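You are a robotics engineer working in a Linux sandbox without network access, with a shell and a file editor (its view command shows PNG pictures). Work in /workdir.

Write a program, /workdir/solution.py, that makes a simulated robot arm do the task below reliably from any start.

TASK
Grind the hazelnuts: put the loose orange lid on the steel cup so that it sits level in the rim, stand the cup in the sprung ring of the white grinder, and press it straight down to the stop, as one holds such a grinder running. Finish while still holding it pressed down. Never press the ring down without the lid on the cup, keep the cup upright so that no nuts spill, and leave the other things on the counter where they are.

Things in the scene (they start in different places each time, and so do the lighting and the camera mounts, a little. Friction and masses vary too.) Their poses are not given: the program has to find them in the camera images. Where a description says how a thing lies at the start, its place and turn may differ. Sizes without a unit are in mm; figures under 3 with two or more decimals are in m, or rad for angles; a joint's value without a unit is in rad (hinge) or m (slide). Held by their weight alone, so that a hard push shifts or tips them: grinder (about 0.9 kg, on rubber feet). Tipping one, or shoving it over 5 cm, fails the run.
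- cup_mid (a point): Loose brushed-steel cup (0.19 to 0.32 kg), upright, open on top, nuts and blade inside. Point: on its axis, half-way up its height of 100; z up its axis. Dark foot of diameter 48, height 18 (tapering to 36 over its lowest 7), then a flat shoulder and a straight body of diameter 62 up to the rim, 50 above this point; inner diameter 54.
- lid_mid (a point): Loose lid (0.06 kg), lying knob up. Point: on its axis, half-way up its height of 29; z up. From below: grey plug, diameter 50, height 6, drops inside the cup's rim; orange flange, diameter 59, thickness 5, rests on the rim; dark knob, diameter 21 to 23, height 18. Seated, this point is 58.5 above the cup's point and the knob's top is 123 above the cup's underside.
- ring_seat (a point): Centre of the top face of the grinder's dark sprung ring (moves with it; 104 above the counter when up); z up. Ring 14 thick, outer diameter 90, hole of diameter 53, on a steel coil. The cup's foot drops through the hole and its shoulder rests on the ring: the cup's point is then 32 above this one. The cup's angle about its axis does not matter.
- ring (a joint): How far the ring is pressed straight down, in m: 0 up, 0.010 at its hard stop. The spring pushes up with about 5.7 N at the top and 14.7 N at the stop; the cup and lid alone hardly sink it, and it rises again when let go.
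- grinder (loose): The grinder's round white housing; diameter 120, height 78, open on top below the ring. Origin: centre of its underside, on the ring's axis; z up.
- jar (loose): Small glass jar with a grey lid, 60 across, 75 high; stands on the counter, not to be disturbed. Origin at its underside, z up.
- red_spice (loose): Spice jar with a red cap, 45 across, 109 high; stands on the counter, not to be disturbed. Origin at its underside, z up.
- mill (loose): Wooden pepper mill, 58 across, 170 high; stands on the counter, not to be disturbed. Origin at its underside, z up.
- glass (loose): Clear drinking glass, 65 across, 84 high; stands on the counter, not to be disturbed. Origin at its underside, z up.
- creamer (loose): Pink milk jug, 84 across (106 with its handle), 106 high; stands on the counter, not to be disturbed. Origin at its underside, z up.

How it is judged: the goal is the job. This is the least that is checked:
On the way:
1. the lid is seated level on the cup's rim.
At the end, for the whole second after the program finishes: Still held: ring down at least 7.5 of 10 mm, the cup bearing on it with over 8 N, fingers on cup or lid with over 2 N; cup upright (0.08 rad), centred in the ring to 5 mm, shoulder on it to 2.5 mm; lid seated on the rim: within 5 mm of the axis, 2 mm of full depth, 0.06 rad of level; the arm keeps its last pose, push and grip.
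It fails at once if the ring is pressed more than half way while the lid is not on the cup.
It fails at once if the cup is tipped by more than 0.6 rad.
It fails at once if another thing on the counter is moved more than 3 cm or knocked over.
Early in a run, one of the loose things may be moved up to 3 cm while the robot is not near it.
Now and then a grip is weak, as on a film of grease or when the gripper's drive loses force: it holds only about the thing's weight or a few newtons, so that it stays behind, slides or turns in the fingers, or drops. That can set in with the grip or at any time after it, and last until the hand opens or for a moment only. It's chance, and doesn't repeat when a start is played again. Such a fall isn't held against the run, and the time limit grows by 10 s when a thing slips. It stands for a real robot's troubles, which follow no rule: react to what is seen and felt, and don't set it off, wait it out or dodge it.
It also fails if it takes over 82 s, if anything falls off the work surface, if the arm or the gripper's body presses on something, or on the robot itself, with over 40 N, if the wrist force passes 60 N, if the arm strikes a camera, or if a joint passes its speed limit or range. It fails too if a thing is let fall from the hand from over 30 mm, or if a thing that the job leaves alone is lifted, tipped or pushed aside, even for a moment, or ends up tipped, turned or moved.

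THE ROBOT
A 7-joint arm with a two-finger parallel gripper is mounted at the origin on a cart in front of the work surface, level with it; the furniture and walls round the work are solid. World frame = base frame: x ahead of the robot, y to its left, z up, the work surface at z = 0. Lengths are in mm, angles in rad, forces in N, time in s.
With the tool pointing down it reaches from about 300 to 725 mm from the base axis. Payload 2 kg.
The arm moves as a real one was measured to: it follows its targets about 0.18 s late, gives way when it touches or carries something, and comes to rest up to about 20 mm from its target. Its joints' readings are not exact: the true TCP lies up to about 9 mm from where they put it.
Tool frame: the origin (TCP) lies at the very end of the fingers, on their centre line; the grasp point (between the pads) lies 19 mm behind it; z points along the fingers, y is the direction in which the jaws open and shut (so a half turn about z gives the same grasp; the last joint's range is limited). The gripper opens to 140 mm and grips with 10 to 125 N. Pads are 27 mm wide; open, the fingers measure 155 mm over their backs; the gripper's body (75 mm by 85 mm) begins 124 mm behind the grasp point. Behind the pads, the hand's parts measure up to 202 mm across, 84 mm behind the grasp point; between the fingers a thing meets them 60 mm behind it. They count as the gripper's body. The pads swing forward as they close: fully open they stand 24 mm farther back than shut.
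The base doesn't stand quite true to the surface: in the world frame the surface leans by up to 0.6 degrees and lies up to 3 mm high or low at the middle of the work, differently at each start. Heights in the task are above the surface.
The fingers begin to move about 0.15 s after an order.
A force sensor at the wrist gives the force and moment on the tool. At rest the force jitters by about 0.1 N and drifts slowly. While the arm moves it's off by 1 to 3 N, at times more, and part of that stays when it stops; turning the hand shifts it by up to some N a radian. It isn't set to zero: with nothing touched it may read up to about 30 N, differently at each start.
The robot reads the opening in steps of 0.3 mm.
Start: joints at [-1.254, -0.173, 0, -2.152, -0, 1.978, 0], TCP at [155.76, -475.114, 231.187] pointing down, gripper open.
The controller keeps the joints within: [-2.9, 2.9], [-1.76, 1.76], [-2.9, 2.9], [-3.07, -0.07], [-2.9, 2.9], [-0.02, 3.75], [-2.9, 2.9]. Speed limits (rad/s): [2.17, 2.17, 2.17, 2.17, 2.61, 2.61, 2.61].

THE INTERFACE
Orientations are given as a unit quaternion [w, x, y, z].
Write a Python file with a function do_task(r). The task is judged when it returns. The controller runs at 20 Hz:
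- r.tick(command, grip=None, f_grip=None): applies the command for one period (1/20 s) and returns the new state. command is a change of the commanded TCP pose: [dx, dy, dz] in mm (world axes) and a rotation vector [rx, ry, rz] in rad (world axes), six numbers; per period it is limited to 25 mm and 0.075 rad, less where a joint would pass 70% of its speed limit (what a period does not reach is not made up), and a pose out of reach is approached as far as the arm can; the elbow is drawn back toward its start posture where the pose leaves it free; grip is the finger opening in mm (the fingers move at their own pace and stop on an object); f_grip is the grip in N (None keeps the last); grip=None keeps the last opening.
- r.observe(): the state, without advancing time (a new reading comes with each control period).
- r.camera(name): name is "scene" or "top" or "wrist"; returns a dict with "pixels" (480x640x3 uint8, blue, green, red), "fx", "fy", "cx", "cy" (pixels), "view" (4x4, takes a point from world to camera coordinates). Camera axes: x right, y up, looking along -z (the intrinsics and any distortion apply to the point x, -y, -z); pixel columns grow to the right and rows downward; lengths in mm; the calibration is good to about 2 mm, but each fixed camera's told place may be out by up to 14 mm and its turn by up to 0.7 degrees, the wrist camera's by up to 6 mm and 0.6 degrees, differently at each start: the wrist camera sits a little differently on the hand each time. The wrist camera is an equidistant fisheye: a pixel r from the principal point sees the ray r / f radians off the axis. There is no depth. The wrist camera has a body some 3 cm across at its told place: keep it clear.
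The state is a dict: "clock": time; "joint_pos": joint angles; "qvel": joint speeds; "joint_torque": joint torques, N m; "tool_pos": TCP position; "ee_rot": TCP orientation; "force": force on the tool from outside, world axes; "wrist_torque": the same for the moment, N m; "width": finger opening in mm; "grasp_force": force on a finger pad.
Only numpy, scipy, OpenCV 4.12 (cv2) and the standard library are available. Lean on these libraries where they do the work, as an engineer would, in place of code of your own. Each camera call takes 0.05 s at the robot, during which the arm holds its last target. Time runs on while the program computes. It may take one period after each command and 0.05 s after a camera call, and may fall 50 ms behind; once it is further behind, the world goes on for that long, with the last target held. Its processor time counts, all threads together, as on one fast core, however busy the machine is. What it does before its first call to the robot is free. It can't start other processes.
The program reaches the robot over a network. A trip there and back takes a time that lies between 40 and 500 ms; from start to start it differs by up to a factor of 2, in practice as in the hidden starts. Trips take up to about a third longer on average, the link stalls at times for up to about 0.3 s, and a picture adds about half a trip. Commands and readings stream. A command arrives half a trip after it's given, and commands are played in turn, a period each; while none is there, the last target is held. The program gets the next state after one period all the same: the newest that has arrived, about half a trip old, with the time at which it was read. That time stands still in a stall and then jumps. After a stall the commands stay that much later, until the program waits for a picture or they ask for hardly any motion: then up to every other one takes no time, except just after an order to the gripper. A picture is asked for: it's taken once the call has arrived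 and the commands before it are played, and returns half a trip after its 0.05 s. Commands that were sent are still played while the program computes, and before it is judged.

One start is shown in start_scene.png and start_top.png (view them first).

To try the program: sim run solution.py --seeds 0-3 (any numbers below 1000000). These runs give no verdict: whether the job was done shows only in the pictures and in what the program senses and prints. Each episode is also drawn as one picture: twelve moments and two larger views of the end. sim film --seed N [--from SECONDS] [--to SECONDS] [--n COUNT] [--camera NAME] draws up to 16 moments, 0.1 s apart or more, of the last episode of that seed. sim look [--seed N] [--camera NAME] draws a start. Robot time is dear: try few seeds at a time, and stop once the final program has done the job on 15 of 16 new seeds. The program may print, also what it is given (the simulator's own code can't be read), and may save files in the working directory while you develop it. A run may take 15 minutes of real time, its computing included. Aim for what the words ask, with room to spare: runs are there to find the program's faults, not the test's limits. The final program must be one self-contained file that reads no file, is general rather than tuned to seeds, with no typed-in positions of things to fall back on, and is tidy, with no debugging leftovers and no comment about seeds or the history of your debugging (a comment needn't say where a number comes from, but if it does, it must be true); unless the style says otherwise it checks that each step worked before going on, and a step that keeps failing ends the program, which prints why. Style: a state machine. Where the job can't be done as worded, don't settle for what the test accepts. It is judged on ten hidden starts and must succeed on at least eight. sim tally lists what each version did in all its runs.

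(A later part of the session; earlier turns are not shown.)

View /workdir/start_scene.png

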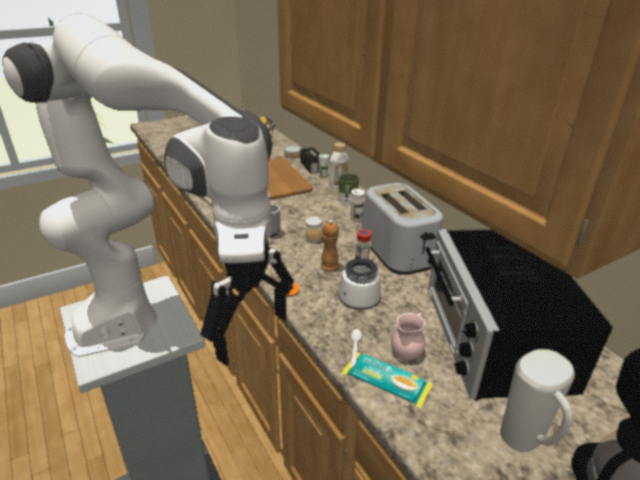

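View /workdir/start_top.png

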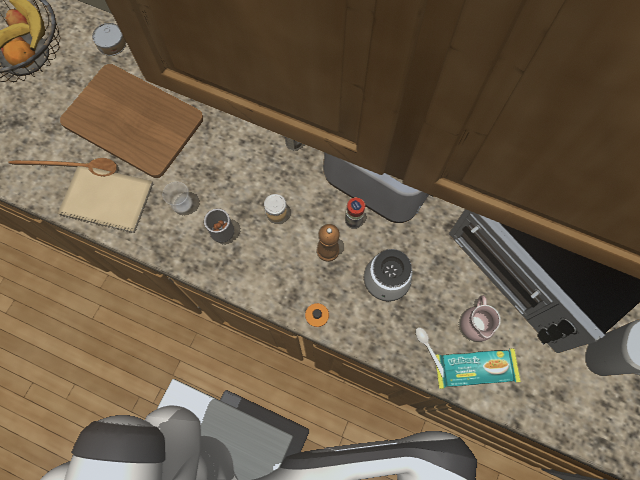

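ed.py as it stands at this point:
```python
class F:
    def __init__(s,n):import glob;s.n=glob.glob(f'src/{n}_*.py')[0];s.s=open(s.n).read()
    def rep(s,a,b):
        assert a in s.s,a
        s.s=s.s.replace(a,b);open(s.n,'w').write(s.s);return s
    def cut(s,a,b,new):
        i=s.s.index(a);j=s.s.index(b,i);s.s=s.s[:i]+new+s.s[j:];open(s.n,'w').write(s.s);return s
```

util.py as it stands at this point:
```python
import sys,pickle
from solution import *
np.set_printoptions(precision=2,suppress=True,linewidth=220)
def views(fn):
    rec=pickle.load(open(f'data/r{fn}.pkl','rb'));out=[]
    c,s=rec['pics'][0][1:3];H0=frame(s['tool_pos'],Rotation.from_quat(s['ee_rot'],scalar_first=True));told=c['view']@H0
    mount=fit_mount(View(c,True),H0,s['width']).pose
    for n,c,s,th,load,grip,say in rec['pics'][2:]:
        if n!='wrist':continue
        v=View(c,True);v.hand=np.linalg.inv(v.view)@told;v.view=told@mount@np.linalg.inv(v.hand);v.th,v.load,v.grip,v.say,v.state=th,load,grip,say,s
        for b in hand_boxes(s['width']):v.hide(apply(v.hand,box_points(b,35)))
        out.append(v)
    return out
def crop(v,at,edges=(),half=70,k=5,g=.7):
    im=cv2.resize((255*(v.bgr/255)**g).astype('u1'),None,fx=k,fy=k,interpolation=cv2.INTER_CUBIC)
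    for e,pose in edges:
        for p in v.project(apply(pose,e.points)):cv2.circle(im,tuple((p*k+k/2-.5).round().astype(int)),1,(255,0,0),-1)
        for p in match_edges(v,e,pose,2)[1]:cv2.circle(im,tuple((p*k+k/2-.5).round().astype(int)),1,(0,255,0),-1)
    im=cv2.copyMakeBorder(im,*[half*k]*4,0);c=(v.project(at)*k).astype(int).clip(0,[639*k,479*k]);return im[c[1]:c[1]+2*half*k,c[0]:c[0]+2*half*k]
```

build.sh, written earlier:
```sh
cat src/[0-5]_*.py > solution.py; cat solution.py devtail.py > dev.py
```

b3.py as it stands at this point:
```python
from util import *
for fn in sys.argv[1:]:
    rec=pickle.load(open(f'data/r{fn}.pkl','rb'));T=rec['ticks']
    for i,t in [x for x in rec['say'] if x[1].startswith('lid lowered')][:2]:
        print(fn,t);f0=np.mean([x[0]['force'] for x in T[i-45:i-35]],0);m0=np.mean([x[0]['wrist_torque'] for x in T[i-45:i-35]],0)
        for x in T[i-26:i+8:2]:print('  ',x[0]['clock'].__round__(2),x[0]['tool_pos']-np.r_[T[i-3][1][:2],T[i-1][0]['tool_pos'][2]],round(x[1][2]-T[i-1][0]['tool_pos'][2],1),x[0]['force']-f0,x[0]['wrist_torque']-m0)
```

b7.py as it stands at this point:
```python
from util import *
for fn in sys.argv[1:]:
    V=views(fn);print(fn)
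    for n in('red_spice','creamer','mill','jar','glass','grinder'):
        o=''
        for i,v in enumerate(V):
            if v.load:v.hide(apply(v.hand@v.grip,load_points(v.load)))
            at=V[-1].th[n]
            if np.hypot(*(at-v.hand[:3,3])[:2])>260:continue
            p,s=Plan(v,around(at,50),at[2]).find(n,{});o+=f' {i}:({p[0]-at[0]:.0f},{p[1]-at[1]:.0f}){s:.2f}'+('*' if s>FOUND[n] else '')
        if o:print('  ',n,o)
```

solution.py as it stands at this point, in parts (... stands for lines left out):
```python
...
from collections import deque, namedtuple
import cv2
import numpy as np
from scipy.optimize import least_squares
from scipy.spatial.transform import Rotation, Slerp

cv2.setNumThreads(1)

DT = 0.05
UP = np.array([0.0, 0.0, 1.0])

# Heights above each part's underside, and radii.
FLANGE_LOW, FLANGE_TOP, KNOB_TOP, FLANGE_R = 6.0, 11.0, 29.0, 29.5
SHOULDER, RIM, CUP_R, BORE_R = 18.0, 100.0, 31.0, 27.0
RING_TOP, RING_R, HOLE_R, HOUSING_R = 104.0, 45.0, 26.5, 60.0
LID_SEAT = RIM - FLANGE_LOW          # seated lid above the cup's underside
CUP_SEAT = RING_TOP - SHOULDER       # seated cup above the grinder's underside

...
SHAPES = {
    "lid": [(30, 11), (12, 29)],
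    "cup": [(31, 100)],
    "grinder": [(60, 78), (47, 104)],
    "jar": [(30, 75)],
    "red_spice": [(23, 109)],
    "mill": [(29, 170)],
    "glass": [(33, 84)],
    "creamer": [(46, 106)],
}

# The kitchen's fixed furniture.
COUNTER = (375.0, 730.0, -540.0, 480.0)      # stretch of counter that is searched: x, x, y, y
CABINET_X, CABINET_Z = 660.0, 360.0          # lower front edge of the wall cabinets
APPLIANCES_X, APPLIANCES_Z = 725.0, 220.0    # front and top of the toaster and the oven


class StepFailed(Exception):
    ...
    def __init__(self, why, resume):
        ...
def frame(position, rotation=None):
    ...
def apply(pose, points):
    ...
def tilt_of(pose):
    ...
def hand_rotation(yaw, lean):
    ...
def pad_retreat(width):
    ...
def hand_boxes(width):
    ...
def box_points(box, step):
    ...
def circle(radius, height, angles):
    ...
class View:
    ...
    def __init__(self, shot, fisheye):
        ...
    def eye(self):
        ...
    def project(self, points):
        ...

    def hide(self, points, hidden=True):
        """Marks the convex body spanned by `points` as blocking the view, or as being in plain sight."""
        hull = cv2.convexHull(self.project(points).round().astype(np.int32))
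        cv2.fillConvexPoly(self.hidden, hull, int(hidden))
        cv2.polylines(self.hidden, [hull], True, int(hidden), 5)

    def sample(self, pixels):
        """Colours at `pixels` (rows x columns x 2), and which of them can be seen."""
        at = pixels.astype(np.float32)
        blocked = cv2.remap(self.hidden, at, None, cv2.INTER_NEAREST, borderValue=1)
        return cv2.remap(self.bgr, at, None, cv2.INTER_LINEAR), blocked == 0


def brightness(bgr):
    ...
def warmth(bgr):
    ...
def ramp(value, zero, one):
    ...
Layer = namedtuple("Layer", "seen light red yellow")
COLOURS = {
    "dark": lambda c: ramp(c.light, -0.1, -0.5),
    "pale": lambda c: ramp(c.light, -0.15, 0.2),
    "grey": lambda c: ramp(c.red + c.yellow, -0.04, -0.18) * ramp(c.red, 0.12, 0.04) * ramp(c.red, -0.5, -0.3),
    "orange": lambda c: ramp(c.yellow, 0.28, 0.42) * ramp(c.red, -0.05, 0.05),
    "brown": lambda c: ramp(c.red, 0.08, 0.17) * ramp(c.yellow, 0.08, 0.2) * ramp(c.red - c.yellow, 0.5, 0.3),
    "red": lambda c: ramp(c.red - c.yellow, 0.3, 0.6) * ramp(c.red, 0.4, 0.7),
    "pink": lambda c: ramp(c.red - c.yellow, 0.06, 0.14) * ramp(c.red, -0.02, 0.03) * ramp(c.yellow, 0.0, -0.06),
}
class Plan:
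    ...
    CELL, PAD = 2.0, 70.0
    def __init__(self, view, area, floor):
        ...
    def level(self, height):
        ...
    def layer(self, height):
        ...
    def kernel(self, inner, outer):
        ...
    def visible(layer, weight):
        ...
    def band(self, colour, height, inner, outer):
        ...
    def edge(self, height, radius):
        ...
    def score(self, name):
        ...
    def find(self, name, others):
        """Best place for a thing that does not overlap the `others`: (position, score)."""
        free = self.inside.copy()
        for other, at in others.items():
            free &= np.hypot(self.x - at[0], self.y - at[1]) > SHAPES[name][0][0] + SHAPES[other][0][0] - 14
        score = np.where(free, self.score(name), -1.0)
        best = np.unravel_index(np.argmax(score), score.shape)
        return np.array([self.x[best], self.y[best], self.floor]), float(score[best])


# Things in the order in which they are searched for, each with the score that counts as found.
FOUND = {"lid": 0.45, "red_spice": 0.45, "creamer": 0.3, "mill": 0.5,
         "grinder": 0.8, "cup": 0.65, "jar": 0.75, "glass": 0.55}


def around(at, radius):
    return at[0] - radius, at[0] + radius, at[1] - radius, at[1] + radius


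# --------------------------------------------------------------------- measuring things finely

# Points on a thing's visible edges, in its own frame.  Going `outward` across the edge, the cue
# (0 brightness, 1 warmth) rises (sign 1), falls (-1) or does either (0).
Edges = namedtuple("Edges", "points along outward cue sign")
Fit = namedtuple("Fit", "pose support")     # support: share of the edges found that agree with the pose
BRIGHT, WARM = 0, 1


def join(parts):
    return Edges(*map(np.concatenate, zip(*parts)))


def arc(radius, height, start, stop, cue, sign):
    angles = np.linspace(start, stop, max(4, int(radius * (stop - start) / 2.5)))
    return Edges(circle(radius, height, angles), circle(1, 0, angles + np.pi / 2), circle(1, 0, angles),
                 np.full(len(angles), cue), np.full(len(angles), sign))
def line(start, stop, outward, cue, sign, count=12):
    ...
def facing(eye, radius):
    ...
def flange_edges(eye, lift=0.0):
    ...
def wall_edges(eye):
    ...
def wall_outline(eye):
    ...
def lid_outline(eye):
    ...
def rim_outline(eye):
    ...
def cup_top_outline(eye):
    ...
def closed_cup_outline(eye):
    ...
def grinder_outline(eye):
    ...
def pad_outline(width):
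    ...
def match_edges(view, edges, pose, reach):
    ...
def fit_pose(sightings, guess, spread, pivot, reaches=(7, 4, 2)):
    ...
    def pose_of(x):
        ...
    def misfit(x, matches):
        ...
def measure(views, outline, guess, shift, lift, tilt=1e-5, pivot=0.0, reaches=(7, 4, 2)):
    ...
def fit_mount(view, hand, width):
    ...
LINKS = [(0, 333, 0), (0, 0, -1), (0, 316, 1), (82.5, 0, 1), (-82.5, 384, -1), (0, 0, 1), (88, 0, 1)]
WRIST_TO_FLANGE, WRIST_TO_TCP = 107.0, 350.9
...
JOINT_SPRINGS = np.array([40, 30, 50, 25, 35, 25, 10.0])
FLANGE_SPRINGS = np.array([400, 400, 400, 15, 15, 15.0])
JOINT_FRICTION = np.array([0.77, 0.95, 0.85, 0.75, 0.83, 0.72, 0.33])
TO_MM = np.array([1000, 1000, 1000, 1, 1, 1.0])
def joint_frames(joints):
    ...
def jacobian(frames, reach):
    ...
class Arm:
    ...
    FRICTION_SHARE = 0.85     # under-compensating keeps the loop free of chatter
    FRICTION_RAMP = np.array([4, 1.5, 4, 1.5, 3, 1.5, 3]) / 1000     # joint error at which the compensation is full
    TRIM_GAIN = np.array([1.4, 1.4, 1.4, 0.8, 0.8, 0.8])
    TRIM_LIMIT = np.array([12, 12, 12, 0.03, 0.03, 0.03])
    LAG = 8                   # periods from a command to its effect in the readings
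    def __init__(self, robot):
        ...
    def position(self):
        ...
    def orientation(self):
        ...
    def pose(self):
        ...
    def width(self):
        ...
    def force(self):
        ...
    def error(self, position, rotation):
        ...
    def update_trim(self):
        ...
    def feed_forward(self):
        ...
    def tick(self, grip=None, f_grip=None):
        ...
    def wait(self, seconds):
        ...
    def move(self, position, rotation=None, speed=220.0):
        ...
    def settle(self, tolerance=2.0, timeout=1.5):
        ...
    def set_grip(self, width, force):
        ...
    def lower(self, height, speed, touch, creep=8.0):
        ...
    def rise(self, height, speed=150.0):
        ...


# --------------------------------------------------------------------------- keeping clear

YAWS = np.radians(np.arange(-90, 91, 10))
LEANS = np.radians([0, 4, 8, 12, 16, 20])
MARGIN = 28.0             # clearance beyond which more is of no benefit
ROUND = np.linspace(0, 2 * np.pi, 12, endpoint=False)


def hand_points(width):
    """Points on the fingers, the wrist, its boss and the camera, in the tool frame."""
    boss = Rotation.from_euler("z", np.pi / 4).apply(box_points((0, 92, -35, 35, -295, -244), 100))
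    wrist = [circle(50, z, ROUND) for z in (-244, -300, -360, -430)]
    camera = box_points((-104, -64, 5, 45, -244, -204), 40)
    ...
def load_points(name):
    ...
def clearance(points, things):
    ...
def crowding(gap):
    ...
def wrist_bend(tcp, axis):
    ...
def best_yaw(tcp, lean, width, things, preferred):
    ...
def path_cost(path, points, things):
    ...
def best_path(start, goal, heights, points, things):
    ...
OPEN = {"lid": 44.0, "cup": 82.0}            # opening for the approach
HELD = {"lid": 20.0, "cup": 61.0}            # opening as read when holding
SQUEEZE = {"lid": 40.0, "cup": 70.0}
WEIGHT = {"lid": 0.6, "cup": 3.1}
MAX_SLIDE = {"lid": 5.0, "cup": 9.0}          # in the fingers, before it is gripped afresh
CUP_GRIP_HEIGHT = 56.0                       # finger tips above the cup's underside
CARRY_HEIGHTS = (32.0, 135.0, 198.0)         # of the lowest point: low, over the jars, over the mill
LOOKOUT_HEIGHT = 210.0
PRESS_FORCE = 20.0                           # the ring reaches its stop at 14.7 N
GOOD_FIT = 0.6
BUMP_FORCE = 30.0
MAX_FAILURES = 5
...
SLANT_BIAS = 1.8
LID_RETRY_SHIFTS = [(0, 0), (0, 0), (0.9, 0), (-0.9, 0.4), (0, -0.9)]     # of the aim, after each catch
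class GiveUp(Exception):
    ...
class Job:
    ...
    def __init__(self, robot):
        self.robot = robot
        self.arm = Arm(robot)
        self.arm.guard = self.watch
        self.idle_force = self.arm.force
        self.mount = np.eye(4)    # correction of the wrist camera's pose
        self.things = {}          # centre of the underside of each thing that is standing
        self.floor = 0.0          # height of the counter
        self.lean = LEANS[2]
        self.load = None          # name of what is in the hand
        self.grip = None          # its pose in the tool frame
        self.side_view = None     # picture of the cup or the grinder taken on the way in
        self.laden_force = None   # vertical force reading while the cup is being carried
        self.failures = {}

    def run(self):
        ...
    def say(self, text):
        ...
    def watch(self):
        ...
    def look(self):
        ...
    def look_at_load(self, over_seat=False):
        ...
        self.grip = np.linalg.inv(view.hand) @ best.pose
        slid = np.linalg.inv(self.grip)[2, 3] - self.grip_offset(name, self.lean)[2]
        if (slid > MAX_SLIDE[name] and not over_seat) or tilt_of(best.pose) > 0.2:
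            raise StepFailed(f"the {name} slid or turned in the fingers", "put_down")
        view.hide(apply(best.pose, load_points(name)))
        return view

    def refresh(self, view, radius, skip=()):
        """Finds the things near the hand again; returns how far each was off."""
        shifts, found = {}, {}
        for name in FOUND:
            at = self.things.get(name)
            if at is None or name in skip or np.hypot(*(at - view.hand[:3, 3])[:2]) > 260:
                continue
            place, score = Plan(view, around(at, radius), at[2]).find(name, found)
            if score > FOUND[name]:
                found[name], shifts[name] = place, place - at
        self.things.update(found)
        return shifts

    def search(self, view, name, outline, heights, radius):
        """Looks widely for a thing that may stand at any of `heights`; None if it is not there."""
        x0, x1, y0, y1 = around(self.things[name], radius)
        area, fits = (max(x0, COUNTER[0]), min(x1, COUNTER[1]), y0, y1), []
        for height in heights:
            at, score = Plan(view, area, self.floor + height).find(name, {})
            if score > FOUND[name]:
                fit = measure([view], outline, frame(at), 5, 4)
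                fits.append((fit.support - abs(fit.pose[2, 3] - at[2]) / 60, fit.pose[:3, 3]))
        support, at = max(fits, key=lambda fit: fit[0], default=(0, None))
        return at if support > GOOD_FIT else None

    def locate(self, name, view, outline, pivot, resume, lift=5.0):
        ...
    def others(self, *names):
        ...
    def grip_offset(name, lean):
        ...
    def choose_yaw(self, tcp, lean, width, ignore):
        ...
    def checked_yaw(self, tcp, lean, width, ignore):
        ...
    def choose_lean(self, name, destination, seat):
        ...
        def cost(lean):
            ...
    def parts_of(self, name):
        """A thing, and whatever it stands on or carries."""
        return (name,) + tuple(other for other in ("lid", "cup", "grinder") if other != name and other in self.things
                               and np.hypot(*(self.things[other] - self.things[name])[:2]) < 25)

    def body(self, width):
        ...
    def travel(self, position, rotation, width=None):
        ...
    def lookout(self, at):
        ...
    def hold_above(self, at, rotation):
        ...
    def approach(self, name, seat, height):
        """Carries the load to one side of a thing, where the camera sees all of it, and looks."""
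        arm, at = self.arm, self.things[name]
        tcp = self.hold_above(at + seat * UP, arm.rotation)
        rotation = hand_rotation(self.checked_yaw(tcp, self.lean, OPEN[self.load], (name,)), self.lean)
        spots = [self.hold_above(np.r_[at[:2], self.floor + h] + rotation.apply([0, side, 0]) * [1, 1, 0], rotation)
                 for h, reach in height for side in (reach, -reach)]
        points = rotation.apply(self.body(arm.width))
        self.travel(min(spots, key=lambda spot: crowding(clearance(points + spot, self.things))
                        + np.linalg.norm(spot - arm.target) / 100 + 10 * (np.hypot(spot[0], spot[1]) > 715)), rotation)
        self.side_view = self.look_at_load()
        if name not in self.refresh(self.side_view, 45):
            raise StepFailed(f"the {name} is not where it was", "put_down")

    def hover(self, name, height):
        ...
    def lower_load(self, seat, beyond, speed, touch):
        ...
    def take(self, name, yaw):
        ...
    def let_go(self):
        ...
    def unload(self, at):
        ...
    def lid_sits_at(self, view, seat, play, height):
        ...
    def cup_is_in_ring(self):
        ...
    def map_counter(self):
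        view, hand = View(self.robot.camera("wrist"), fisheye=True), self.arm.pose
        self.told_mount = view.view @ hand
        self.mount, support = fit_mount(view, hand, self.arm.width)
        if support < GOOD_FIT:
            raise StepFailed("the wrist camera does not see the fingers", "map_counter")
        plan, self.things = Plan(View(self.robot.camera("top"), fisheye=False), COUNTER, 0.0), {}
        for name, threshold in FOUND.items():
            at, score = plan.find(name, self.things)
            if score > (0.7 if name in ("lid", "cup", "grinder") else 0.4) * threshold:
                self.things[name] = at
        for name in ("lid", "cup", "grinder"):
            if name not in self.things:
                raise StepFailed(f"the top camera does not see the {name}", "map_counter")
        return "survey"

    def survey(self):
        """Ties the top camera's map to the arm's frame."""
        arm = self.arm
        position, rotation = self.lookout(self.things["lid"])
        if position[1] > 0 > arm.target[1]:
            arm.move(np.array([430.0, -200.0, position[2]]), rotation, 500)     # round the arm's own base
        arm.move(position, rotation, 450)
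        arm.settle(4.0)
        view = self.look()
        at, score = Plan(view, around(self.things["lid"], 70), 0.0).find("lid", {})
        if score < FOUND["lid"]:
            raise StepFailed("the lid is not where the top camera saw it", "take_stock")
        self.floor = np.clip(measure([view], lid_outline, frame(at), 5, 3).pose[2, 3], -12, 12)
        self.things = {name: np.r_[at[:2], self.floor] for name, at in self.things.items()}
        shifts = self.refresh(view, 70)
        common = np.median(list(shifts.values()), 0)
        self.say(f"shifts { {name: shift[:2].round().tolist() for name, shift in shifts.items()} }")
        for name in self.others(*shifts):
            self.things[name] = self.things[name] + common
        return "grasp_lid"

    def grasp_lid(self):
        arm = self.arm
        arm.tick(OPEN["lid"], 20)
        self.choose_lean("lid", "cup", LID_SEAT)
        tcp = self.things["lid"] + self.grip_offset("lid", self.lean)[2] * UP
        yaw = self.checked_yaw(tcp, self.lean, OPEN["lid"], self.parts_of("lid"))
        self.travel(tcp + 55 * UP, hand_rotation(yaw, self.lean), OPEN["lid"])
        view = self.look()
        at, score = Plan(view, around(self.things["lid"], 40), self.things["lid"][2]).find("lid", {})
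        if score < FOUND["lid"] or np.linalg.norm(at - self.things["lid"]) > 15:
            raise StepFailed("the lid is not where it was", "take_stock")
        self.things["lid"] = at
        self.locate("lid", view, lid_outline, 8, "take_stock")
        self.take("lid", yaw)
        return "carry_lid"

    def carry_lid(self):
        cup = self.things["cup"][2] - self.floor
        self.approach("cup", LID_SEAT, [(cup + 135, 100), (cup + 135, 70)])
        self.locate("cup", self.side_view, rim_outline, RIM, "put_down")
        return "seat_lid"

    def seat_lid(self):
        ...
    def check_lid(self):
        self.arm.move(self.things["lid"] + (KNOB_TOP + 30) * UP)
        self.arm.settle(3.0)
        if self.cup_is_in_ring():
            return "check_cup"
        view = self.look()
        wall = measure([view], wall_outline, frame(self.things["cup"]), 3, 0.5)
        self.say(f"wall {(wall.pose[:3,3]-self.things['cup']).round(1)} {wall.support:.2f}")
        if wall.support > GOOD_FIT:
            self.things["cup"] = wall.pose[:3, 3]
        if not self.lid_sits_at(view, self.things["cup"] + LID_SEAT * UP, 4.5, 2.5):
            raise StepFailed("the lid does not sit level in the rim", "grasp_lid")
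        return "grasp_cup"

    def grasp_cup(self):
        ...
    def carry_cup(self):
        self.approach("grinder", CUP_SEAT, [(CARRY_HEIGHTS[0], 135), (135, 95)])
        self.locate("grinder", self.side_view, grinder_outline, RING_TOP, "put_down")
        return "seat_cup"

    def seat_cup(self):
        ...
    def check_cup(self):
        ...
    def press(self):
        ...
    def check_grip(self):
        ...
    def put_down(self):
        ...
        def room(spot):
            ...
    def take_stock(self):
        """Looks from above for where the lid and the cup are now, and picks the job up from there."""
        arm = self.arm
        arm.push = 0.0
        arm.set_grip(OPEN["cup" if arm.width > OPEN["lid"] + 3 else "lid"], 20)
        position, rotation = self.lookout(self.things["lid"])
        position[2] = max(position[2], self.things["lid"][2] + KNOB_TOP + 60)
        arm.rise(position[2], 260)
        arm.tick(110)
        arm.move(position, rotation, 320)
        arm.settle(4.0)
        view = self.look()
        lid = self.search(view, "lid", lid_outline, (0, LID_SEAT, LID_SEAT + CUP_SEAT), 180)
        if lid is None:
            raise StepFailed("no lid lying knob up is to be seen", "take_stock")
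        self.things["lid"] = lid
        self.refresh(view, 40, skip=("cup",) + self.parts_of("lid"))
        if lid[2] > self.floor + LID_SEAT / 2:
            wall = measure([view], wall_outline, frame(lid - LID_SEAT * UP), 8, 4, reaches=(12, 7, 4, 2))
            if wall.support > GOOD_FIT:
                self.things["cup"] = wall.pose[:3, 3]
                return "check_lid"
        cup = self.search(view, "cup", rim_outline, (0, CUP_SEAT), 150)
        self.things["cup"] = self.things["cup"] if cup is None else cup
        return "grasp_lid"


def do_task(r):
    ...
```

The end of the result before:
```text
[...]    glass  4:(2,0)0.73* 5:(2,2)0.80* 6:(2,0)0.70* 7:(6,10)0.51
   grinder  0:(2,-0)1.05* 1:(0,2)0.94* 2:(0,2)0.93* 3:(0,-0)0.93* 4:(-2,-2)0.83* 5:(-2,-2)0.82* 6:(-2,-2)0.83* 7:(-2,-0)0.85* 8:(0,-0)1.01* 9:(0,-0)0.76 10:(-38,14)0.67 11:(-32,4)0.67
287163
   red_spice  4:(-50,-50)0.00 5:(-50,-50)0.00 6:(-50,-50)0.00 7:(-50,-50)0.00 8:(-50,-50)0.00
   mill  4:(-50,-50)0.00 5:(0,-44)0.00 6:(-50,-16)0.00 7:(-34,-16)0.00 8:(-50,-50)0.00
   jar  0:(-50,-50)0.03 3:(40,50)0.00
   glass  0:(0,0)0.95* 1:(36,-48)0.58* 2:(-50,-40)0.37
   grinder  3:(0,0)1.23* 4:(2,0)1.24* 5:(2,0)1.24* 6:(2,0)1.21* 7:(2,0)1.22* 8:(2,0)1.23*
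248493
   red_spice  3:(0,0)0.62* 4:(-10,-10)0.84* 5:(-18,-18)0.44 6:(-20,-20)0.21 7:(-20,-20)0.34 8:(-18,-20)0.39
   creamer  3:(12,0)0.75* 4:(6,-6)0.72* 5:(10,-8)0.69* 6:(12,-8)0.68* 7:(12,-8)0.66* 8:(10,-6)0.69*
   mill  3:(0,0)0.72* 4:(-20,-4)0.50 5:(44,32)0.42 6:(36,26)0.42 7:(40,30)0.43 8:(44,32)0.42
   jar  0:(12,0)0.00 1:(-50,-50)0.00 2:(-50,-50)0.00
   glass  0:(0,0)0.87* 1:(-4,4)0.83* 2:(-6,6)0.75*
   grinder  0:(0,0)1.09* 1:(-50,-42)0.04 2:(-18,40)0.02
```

```bash
cd /workdir; python3 - <<'E'
from ed import F
v=F(1)
v.rep('''def around(at, radius):
    return at[0] - radius, at[0] + radius, at[1] - radius, at[1] + radius
''','''def around(at, radius):
    return at[0] - radius, at[0] + radius, at[1] - radius, at[1] + radius


def map_shift(top, wrist, floor, y, reach=50.0):
    """Shift from the top camera's map to the arm's frame near `y`, by matching the counter's pattern."""
    def pattern(view, grow, height):
        plan = Plan(view, (460 - grow, 580 + grow, y - 90 - grow, y + 90 + grow), height)
        layer = plan.layer(0)
        detail = cv2.GaussianBlur(layer.light, None, 1.5) - cv2.GaussianBlur(layer.light, None, 4)
        return np.clip(detail, -0.06, 0.06) * cv2.erode(layer.seen, np.ones((9, 9)))

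    match = cv2.matchTemplate(pattern(top, reach, 0.0), pattern(wrist, 0, floor), cv2.TM_CCOEFF_NORMED)
    best = np.unravel_index(np.argmax(match), match.shape)
    return np.r_[reach - Plan.CELL * np.array(best), 0], float(match[best])
''').rep('''    def sample(self''','''    def shows(self, name, at):
        """Whether nearly all of a standing thing is in sight."""
        radius, height = SHAPES[name][-1]
        rings = np.array([at + circle(radius, z, ROUND) for z in (0, height / 2, height)])
        return self.sample(self.project(rings))[1].mean() > 0.85

    def sample(self''')
F(0).rep("UP = np.array([0.0, 0.0, 1.0])\n","UP = np.array([0.0, 0.0, 1.0])\nROUND = np.linspace(0, 2 * np.pi, 12, endpoint=False)\n")
F(4).rep("ROUND = np.linspace(0, 2 * np.pi, 12, endpoint=False)\n","")
E
sh build.sh; cat > b8.py <<'E'
from util import *
for fn in sys.argv[1:]:
    V=views(fn);rec=pickle.load(open(f'data/r{fn}.pkl','rb'));top=View(rec['pics'][1][1],False);floor=V[1].th['lid'][2];th=V[0].th;o=''
    for i,v in enumerate(V):
        if v.load:v.hide(apply(v.hand@v.grip,load_points(v.load)))
        s,m=map_shift(top,v,floor,v.hand[1,3]);o+=f' {i}:y{v.hand[1,3]:.0f}({s[0]:.0f},{s[1]:.0f}){m:.2f}'
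    print(fn,o)
    for n in FOUND:
        o=''
        for i,v in enumerate(V):
            at=np.r_[th[n][:2],floor]
            if np.hypot(*(at-v.hand[:3,3])[:2])>260 or (n=='lid' and i>1) or (n=='cup' and i>4):continue
            p,s=Plan(v,around(at,60),at[2]).find(n,{})
            if v.shows(n,p) and s>.3:o+=f' {i}:({p[0]-at[0]:.0f},{p[1]-at[1]:.0f}){s:.2f}'
        if o:print('     ',n,o)
E
python3 b8.py 230256 223148 230979 287163 248493
```

```text
230256  0:y71(16,-24)0.53 1:y29(14,-22)0.55 2:y33(14,-22)0.54 3:y-414(8,-28)0.39 4:y-352(10,-26)0.48 5:y-350(10,-26)0.48 6:y-351(10,-26)0.43 7:y-354(10,-26)0.39 8:y76(16,-22)0.46 9:y205(18,-22)0.48 10:y206(18,-24)0.46 11:y205(16,-22)0.49
      lid  0:(10,-44)1.00 1:(10,-40)0.99
      creamer  4:(-2,-22)0.66 5:(12,-38)0.67
      mill  3:(10,-30)0.68
      grinder  0:(22,-22)1.24 1:(20,-18)1.12 2:(20,-18)1.03 8:(20,-18)1.10 10:(18,-22)0.89 11:(16,-22)0.89
      cup  3:(14,-26)0.84
      jar  11:(18,-26)1.07
      glass  9:(22,-20)0.86 10:(22,-22)0.98 11:(20,-22)0.91
223148  0:y312(6,-2)0.61 1:y316(0,2)0.49 2:y323(2,2)0.49 3:y-385(-4,0)0.37 4:y-320(-2,2)0.44 5:y-319(-2,2)0.45 6:y-321(-4,2)0.34 7:y-310(-2,4)0.39 8:y-46(2,4)0.45 9:y93(4,2)0.45 10:y94(4,2)0.43 11:y94(2,0)0.49
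      lid  0:(24,2)0.98 1:(20,8)0.97
      red_spice  4:(-12,-14)0.62 5:(-10,-12)0.59
      creamer  3:(10,-6)0.91 4:(8,-10)0.76 5:(8,-8)0.82 6:(4,-2)0.64
      grinder  0:(0,-2)1.12 8:(2,2)1.15 10:(2,2)0.92 11:(0,0)0.90
      cup  3:(-2,2)0.81
      jar  10:(4,0)1.06 11:(-60,-60)0.32
      glass  0:(8,0)0.87
230979  0:y-95(-16,-12)0.49 1:y-109(-16,-10)0.33 2:y-105(-16,-10)0.34 3:y21(-14,-8)0.17 4:y140(-14,-10)0.48 5:y141(-12,-10)0.47 6:y142(-12,-10)0.43 7:y141(-14,-8)0.36 8:y15(-12,-10)0.23 9:y-112(-14,-10)0.29 10:y-116(-16,-12)0.35 11:y-117(-16,-12)0.33
      lid  0:(-16,-14)1.00 1:(-16,-10)0.99
      grinder  0:(-2,6)1.05 1:(-4,8)0.92 2:(-4,8)0.94 3:(-4,10)0.99 4:(-6,8)0.83 5:(-6,8)0.83 6:(-6,10)0.82 7:(-6,10)0.84 8:(-4,10)0.89 10:(-40,18)0.66 11:(-36,10)0.69
      cup  0:(-10,-14)0.97 3:(-12,-10)0.63
287163  0:y318(10,-4)0.58 1:y303(6,-2)0.51 2:y308(6,-2)0.54 3:y62(6,-4)0.39 4:y-28(4,-4)0.35 5:y-30(4,-2)0.34 6:y-30(4,-2)0.34 7:y-26(4,-2)0.35 8:y-34(4,-2)0.32
      lid  0:(-8,-14)1.00 1:(-8,-12)0.99
      grinder  3:(-2,0)1.19 4:(0,0)1.21 5:(-2,0)1.20 6:(-2,0)1.22 7:(-2,0)1.22 8:(0,0)1.22
      cup  3:(2,0)0.79 4:(-24,-4)0.42
      glass  0:(14,-4)0.92
248493  0:y175(10,4)0.45 1:y182(10,8)0.26 2:y187(10,8)0.30 3:y-391(-4,8)0.35 4:y-333(-2,8)0.45 5:y-332(-2,8)0.45 6:y-332(-2,8)0.45 7:y-329(-2,8)0.46 8:y-335(-2,8)0.45
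      lid  0:(10,6)1.00 1:(10,10)0.97
      red_spice  3:(4,6)0.60
      creamer  3:(0,12)0.74 4:(-6,6)0.72 5:(0,4)0.68 6:(0,4)0.68 7:(0,2)0.67 8:(0,4)0.70
      mill  3:(-2,0)0.72
      cup  3:(-20,-4)0.78
      glass  0:(14,2)0.86 1:(10,6)0.84
```

```bash
cd /workdir; python3 - <<'E'
from ed import F
v=F(1)
v.rep(".mean() > 0.85",".mean() > 0.94").rep('"red_spice": 0.45, "creamer": 0.3, "mill": 0.5','"red_spice": 0.7, "creamer": 0.6, "mill": 0.6').rep('"cup": 0.65, "jar": 0.75, "glass": 0.55','"cup": 0.6, "jar": 0.8, "glass": 0.7').rep("with the score that counts as found.","with the score of a clear sighting.")
F(0).rep("# The kitchen's fixed",'PARTS = ("lid", "cup", "grinder")\n\n# The kitchen\'s fixed')
j=F(5)
j.rep("        self.floor = 0.0 ","""        self.top = None           # first picture from the top camera
        self.chart = {}           # (place, score) in that camera's frame, of things not handled yet
        self.shift = np.zeros(3)  # from that frame to the arm's
        self.floor = 0.0 """)
j.cut("    def refresh(","    def search",'''    def recheck_chart(self):
        """Looks from above for things that have been moved; those under the arm are left as they were."""
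        top = View(self.robot.camera("top"), fisheye=False)
        for name, (at, first_score) in self.chart.items():
            place, score = Plan(top, around(at, 40), 0.0).find(name, {})
            if score > 0.85 * first_score and np.linalg.norm(place - at) > 8:
                self.say(f"the {name} has been moved")
                self.chart[name] = place, first_score
                self.things[name] = place + self.shift

    def refresh(self, view):
        """Brings the places of the things near the hand up to date from a wrist picture."""
        shift, quality = map_shift(self.top, view, self.floor, view.hand[1, 3])
        if quality > 0.25:
            self.shift = shift + self.floor * UP
        for name, (at, first_score) in self.chart.items():
            self.things[name] = at = at + self.shift
            if np.hypot(*(at - view.hand[:3, 3])[:2]) < 260:
                place, score = Plan(view, around(at, 42), at[2]).find(name, {})
                if (score > FOUND[name] and view.shows(name, place)
                        and (name in PARTS or np.linalg.norm(place - at) > 16)):
                    self.say(f"wrist moves {name} {(place-at).round()}")
                    self.chart[name] = place - self.shift, first_score
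                    self.things[name] = place

    def sight(self, view, name, radius, resume):
        """Finds a part roughly, near where it should be."""
        at = self.things[name]
        self.things[name], score = Plan(view, around(at, radius), at[2]).find(name, {})
        if score < 0.75 * FOUND[name]:
            self.things[name] = at
            raise StepFailed(f"the {name} is not where it was", resume)

''')
j.cut('''        if name not in self.refresh(''','''
    def hover''','''        self.refresh(self.side_view)
        self.sight(self.side_view, name, 42, "put_down")
''')
j.cut('''        plan, self.things = Plan(View''','''        return "survey"''','''        self.top, self.things, self.chart = View(self.robot.camera("top"), fisheye=False), {}, {}
        plan = Plan(self.top, COUNTER, 0.0)
        for name, clear in FOUND.items():
            at, score = plan.find(name, self.things)
            if score > (0.7 if name in PARTS else 0.3) * clear:
                self.things[name], self.chart[name] = at, (at, score)
            elif name in PARTS:
                raise StepFailed(f"the top camera does not see the {name}", "map_counter")
''')
j.cut('''        at, score = Plan(view, around(self.things["lid"], 70)''','''        return "grasp_lid"''','''        self.sight(view, "lid", 70, "take_stock")
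        self.floor = np.clip(measure([view], lid_outline, frame(self.things["lid"]), 5, 3).pose[2, 3], -12, 12)
        self.recheck_chart()
        self.refresh(view)
''')
j.cut('''        view = self.look()
        at, score = Plan(view, around(self.things["lid"], 40)''','''        self.locate("lid"''','''        view = self.look()
        self.sight(view, "lid", 14, "take_stock")
''')
j.rep('''        self.take("lid", yaw)''','''        self.chart.pop("lid", None)
        self.take("lid", yaw)''')
j.rep('''        cup = self.things["cup"][2] - self.floor
''','''        self.recheck_chart()
        cup = self.things["cup"][2] - self.floor
''').rep('''        self.locate("cup", self.side_view, rim_outline, RIM, "put_down")
''','''        self.locate("cup", self.side_view, rim_outline, RIM, "put_down")
        self.chart.pop("cup", None)
''')
j.rep('''        return "grasp_cup"

    def grasp_cup''','''        self.recheck_chart()
        self.refresh(view)
        return "grasp_cup"

    def grasp_cup''')
j.rep('''        self.locate("grinder", self.side_view, grinder_outline, RING_TOP, "put_down")
''','''        self.locate("grinder", self.side_view, grinder_outline, RING_TOP, "put_down")
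        self.chart.pop("grinder", None)
''')
j.rep('''        self.things["lid"] = lid
        self.refresh(view, 40, skip=("cup",) + self.parts_of("lid"))
''','''        self.things["lid"] = lid
        self.chart.pop("lid", None)
        self.refresh(view)
''').rep('for other in ("lid", "cup", "grinder") if','for other in PARTS if')
E
sh build.sh; sim run dev.py --seeds 6,15,26,41 | grep -v -E "s  (map_counter|survey|grasp_lid|carry_lid|seat_lid|check_lid|grasp_cup|carry_cup|seat_cup|check_cup|press)$"
```

```text
seed 6: ran (49.45 s, 0.79 s of it while the program computed)
  peaks (forces smoothed over 0.04 s; joint_speed as a share of its limit): {'wrist_N': 20.33, 'joint_speed': 0.4}
  printed:
      5.5 s  the lid has been moved
      5.5 s  wrist moves lid [0. 0. 0.]
      6.3 s  yaw 50, lean 8, clearance 28
      6.3 s  travel at 79, 4 points, clearance 27
      9.1 s  lid at [492.2 307.2   6.4], fit 1.00
     13.6 s  lid in hand: moved [ 0.3 -0.8  0.2], tilt 0.011, fit 1.00
     13.6 s  yaw -10, lean 8, clearance 53
     13.6 s  travel at 56, 4 points, clearance 33
     17.3 s  lid in hand: moved [ 0.1 -0.1  0. ], tilt 0.014, fit 1.00
     17.3 s  wrist moves grinder [-8.  4.  0.]
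     17.3 s  wrist moves cup [-4.  4.  0.]
     17.3 s  cup at [462.8 -28.8   6.1], fit 0.99
     19.9 s  lid in hand: moved [-0.1 -0.1  0.2], tilt 0.017, fit 0.98
     19.9 s  cup at [463.9 -29.4   6.1], fit 0.95
     23.4 s  lid lowered to [ 0.6 -0.1  0.2], touched True
     24.7 s  wall [ 0.9 -0.5 -0.1] 1.00
     24.7 s  lid off its seat by [ 1.1 -0.3 -0.8], tilt 0.017, fit 1.00
     24.7 s  the grinder has been moved
     24.7 s  wrist moves grinder [-6.  4.  0.]
     25.4 s  yaw -30, lean 8, clearance 32
     27.0 s  cup at [465.7 -30.2   6. ], fit 0.98
     32.0 s  cup in hand: moved [-2.1  1.7 -0.4], tilt 0.003, fit 0.96
     32.0 s  yaw -20, lean 8, clearance 136
     32.0 s  travel at 93, 4 points, clearance 36
     33.5 s  cup in hand: moved [0.1 0.1 0. ], tilt 0.005, fit 0.93
     33.5 s  wrist moves grinder [2. 0. 0.]
     33.5 s  grinder at [ 464.8 -172.1    4.9], fit 0.91
     37.2 s  cup in hand: moved [-0.1  0.   0.3], tilt 0.003, fit 0.94
     37.2 s  grinder at [ 466.3 -174.5    4.9], fit 0.94
     40.2 s  cup lowered to [ 1.4 -0.5  1.8], touched True
     41.8 s  lid off its seat by [ 0.6 -2.2  0.2], tilt 0.022, fit 1.00
     42.2 s  yaw -20, lean 8, clearance 145
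     47.8 s  pressed 11.1 mm with [-0.  -0.  20.1] N, contact 0.3, drift [ 0.4 -0.1]
     47.8 s  lid off its seat by [ 0.1  0.6 -0. ], tilt 0.020, fit 1.00
     47.8 s  done: holding the cup pressed down
    data/r287163.pkl
seed 15: ran (48.98 s, 0.82 s of it while the program computed)
  peaks (forces smoothed over 0.04 s; joint_speed as a share of its limit): {'wrist_N': 19.72, 'joint_speed': 0.7}
  printed:
      4.8 s  the lid has been moved
      4.8 s  wrist moves lid [0. 0. 0.]
      4.8 s  wrist moves grinder [-6.  4.  0.]
      5.5 s  yaw -40, lean 20, clearance 75
      5.5 s  travel at 79, 4 points, clearance 42
      8.1 s  lid at [501.4 140.7   2.6], fit 1.00
     12.6 s  lid in hand: moved [-0.3  0.1  0. ], tilt 0.027, fit 1.00
     12.6 s  yaw 0, lean 20, clearance 30
     12.6 s  travel at 160, 4 points, clearance 26
     16.4 s  lid in hand: moved [0.2 0.2 0.3], tilt 0.043, fit 0.94
     16.4 s  wrist moves grinder [ 4. -4.  0.]
     16.4 s  wrist moves cup [-4.  0.  0.]
     16.4 s  cup at [ 620.9 -117.4    0.9], fit 1.00
     18.7 s  lid in hand: moved [ 0.3  0.1 -1. ], tilt 0.004, fit 1.00
     18.7 s  cup at [ 621.9 -118.1    0.9], fit 0.99
     22.3 s  lid lowered to [ 0.8 -0.4 -0.4], touched False
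     23.7 s  wall [ 1.7 -0.  -0.3] 0.98
     23.7 s  lid off its seat by [ 0.4 -0.8 -1.1], tilt 0.014, fit 1.00
     23.7 s  wrist moves grinder [ 4. -2.  0.]
     24.4 s  yaw -20, lean 16, clearance 19
     25.2 s  cup at [ 623.6 -119.2    0.9], fit 0.98
     30.2 s  cup in hand: moved [-0.8  1.5  0.1], tilt 0.014, fit 0.96
     30.2 s  yaw -10, lean 16, clearance 59
     30.2 s  travel at 88, 4 points, clearance 22
     32.4 s  cup in hand: moved [-0.  -0.1 -0.1], tilt 0.011, fit 0.97
     32.4 s  grinder at [547.4 -18.5  -0.9], fit 0.90
     36.1 s  cup in hand: moved [0.1 0.  0.1], tilt 0.013, fit 0.99
     36.1 s  grinder at [546.3 -19.4  -0.9], fit 0.93
     39.0 s  cup lowered to [ 1.9 -0.3  3.2], touched True
     40.6 s  lid off its seat by [ 1.4 -1.9  1.8], tilt 0.024, fit 1.00
     40.9 s  yaw -10, lean 8, clearance 65
     47.3 s  pressed 11.2 mm with [ 0.8 -0.  19.9] N, contact -0.6, drift [-0.1  0.2]
     47.3 s  lid off its seat by [-0.4 -0.5 -0.6], tilt 0.006, fit 1.00
     47.3 s  done: holding the cup pressed down
    data/r255615.pkl
seed 26: ran (50.13 s, 0.77 s of it while the program computed)
  peaks (forces smoothed over 0.04 s; joint_speed as a share of its limit): {'wrist_N': 19.96, 'joint_speed': 0.49}
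  printed:
      3.3 s  the lid has been moved
      3.3 s  wrist moves lid [0. 2. 0.]
      4.1 s  yaw -60, lean 8, clearance 111
      4.1 s  travel at 74, 4 points, clearance 42
      6.8 s  lid at [ 434.2 -119.3    2.5], fit 1.00
     11.1 s  lid in hand: moved [-1.6  0.6 -0.5], tilt 0.009, fit 1.00
     11.1 s  yaw -20, lean 8, clearance 25
     11.1 s  travel at 154, 4 points, clearance 29
     14.7 s  lid in hand: moved [ 0.1  0.1 -1. ], tilt 0.024, fit 1.00
     14.7 s  wrist moves cup [4. 0. 0.]
     14.7 s  cup at [ 584.  -300.     2.1], fit 0.97
     17.1 s  lid in hand: moved [ 0.2 -0.2 -0.2], tilt 0.013, fit 1.00
     17.1 s  cup at [ 583.6 -299.1    2.1], fit 0.98
     20.6 s  lid lowered to [ 0.5 -0.2  0.9], touched True
     22.0 s  wall [ 1.1 -1.4  0.1] 0.95
     22.0 s  lid off its seat by [0.2 0.1 0.6], tilt 0.042, fit 1.00
     22.8 s  yaw -60, lean 16, clearance 16
     24.6 s  cup at [ 585.8 -299.3    3.5], fit 1.00
     29.8 s  cup in hand: moved [-1.9  1.4  0.2], tilt 0.012, fit 0.97
     29.8 s  yaw 10, lean 16, clearance 74
     29.8 s  travel at 88, 5 points, clearance 17
     33.9 s  cup in hand: moved [-0.  -0.3  0.3], tilt 0.013, fit 0.97
     33.9 s  grinder at [557.1 322.5  -2.2], fit 0.91
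     37.1 s  cup in hand: moved [0.2 0.  0. ], tilt 0.012, fit 0.97
     37.1 s  grinder at [556.7 320.8  -2.2], fit 0.94
     39.6 s  cup lowered to [1.3 0.4 4.3], touched True
     41.2 s  lid off its seat by [ 2.2 -0.6  3.1], tilt 0.005, fit 1.00
     41.6 s  yaw 10, lean 8, clearance 40
     48.4 s  pressed 11.3 mm with [ 0.4  0.5 19.9] N, contact -0.9, drift [-0.7 -0.2]
     48.4 s  lid off its seat by [-0.2 -0.9 -1.1], tilt 0.018, fit 1.00
     48.4 s  done: holding the cup pressed down
    data/r257093.pkl
seed 41: ran (48.34 s, 1.12 s of it while the program computed)
  peaks (forces smoothed over 0.04 s; joint_speed as a share of its limit): {'wrist_N': 19.76, 'joint_speed': 0.64}
  printed:
      4.8 s  the cup has been moved
      4.8 s  wrist moves lid [0. 0. 0.]
      5.5 s  yaw -40, lean 20, clearance 93
      5.5 s  travel at 78, 4 points, clearance 42
      7.6 s  lid at [501.8 141.8   3.9], fit 1.00
     12.0 s  lid in hand: moved [-1.2 -0.4 -0.8], tilt 0.033, fit 1.00
     12.0 s  the creamer has been moved
     12.0 s  yaw -10, lean 20, clearance 16
     12.0 s  travel at 158, 4 points, clearance 32
     15.1 s  lid in hand: moved [-0.   0.1  0.1], tilt 0.016, fit 1.00
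     15.1 s  wrist moves cup [0. 0. 0.]
     15.1 s  cup at [641.3 104.2   4.3], fit 1.00
     17.2 s  lid in hand: moved [-0.   0.  -0.1], tilt 0.023, fit 1.00
     17.2 s  cup at [640.3 104.9   4.3], fit 0.94
     20.6 s  lid lowered to [0.7 0.6 0.4], touched True
     22.5 s  wall [ 2.  -0.8 -0. ] 1.00
     22.5 s  lid off its seat by [0.3 0.6 0. ], tilt 0.019, fit 1.00
     23.1 s  yaw -10, lean 20, clearance 17
     23.8 s  cup at [641.5 104.8   5.7], fit 0.99
     28.7 s  cup in hand: moved [-1.8 -0.1 -0.1], tilt 0.019, fit 0.96
     28.7 s  yaw -20, lean 20, clearance 142
     28.7 s  travel at 192, 4 points, clearance 16
     32.9 s  cup in hand: moved [-0.1  0.1  0.4], tilt 0.018, fit 0.90
     32.9 s  wrist moves grinder [-6.  0.  0.]
     32.9 s  grinder at [ 465.3 -229.8    4.2], fit 0.88
     35.8 s  cup in hand: moved [ 0.3  0.2 -0.2], tilt 0.012, fit 0.97
     35.8 s  grinder at [ 467.5 -231.6    4.2], fit 0.93
     38.4 s  cup lowered to [1.4 0.3 4.6], touched True
     39.9 s  lid off its seat by [0.9 0.1 2.2], tilt 0.024, fit 1.00
     40.2 s  yaw -20, lean 8, clearance 153
     46.7 s  pressed 11.2 mm with [ 0.8  0.1 19.8] N, contact -0.0, drift [-0.6 -0.1]
     46.7 s  lid off its seat by [-1.5 -1.  -0.2], tilt 0.021, fit 1.00
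     46.7 s  done: holding the cup pressed down
    data/r244996.pkl
seed 6 drawn, picture: /workdir/pics/film_15_6.png
seed 15 drawn, picture: /workdir/pics/film_15_15.png
seed 26 drawn, picture: /workdir/pics/film_15_26.png
seed 41 drawn, picture: /workdir/pics/film_15_41.png
4 run
```

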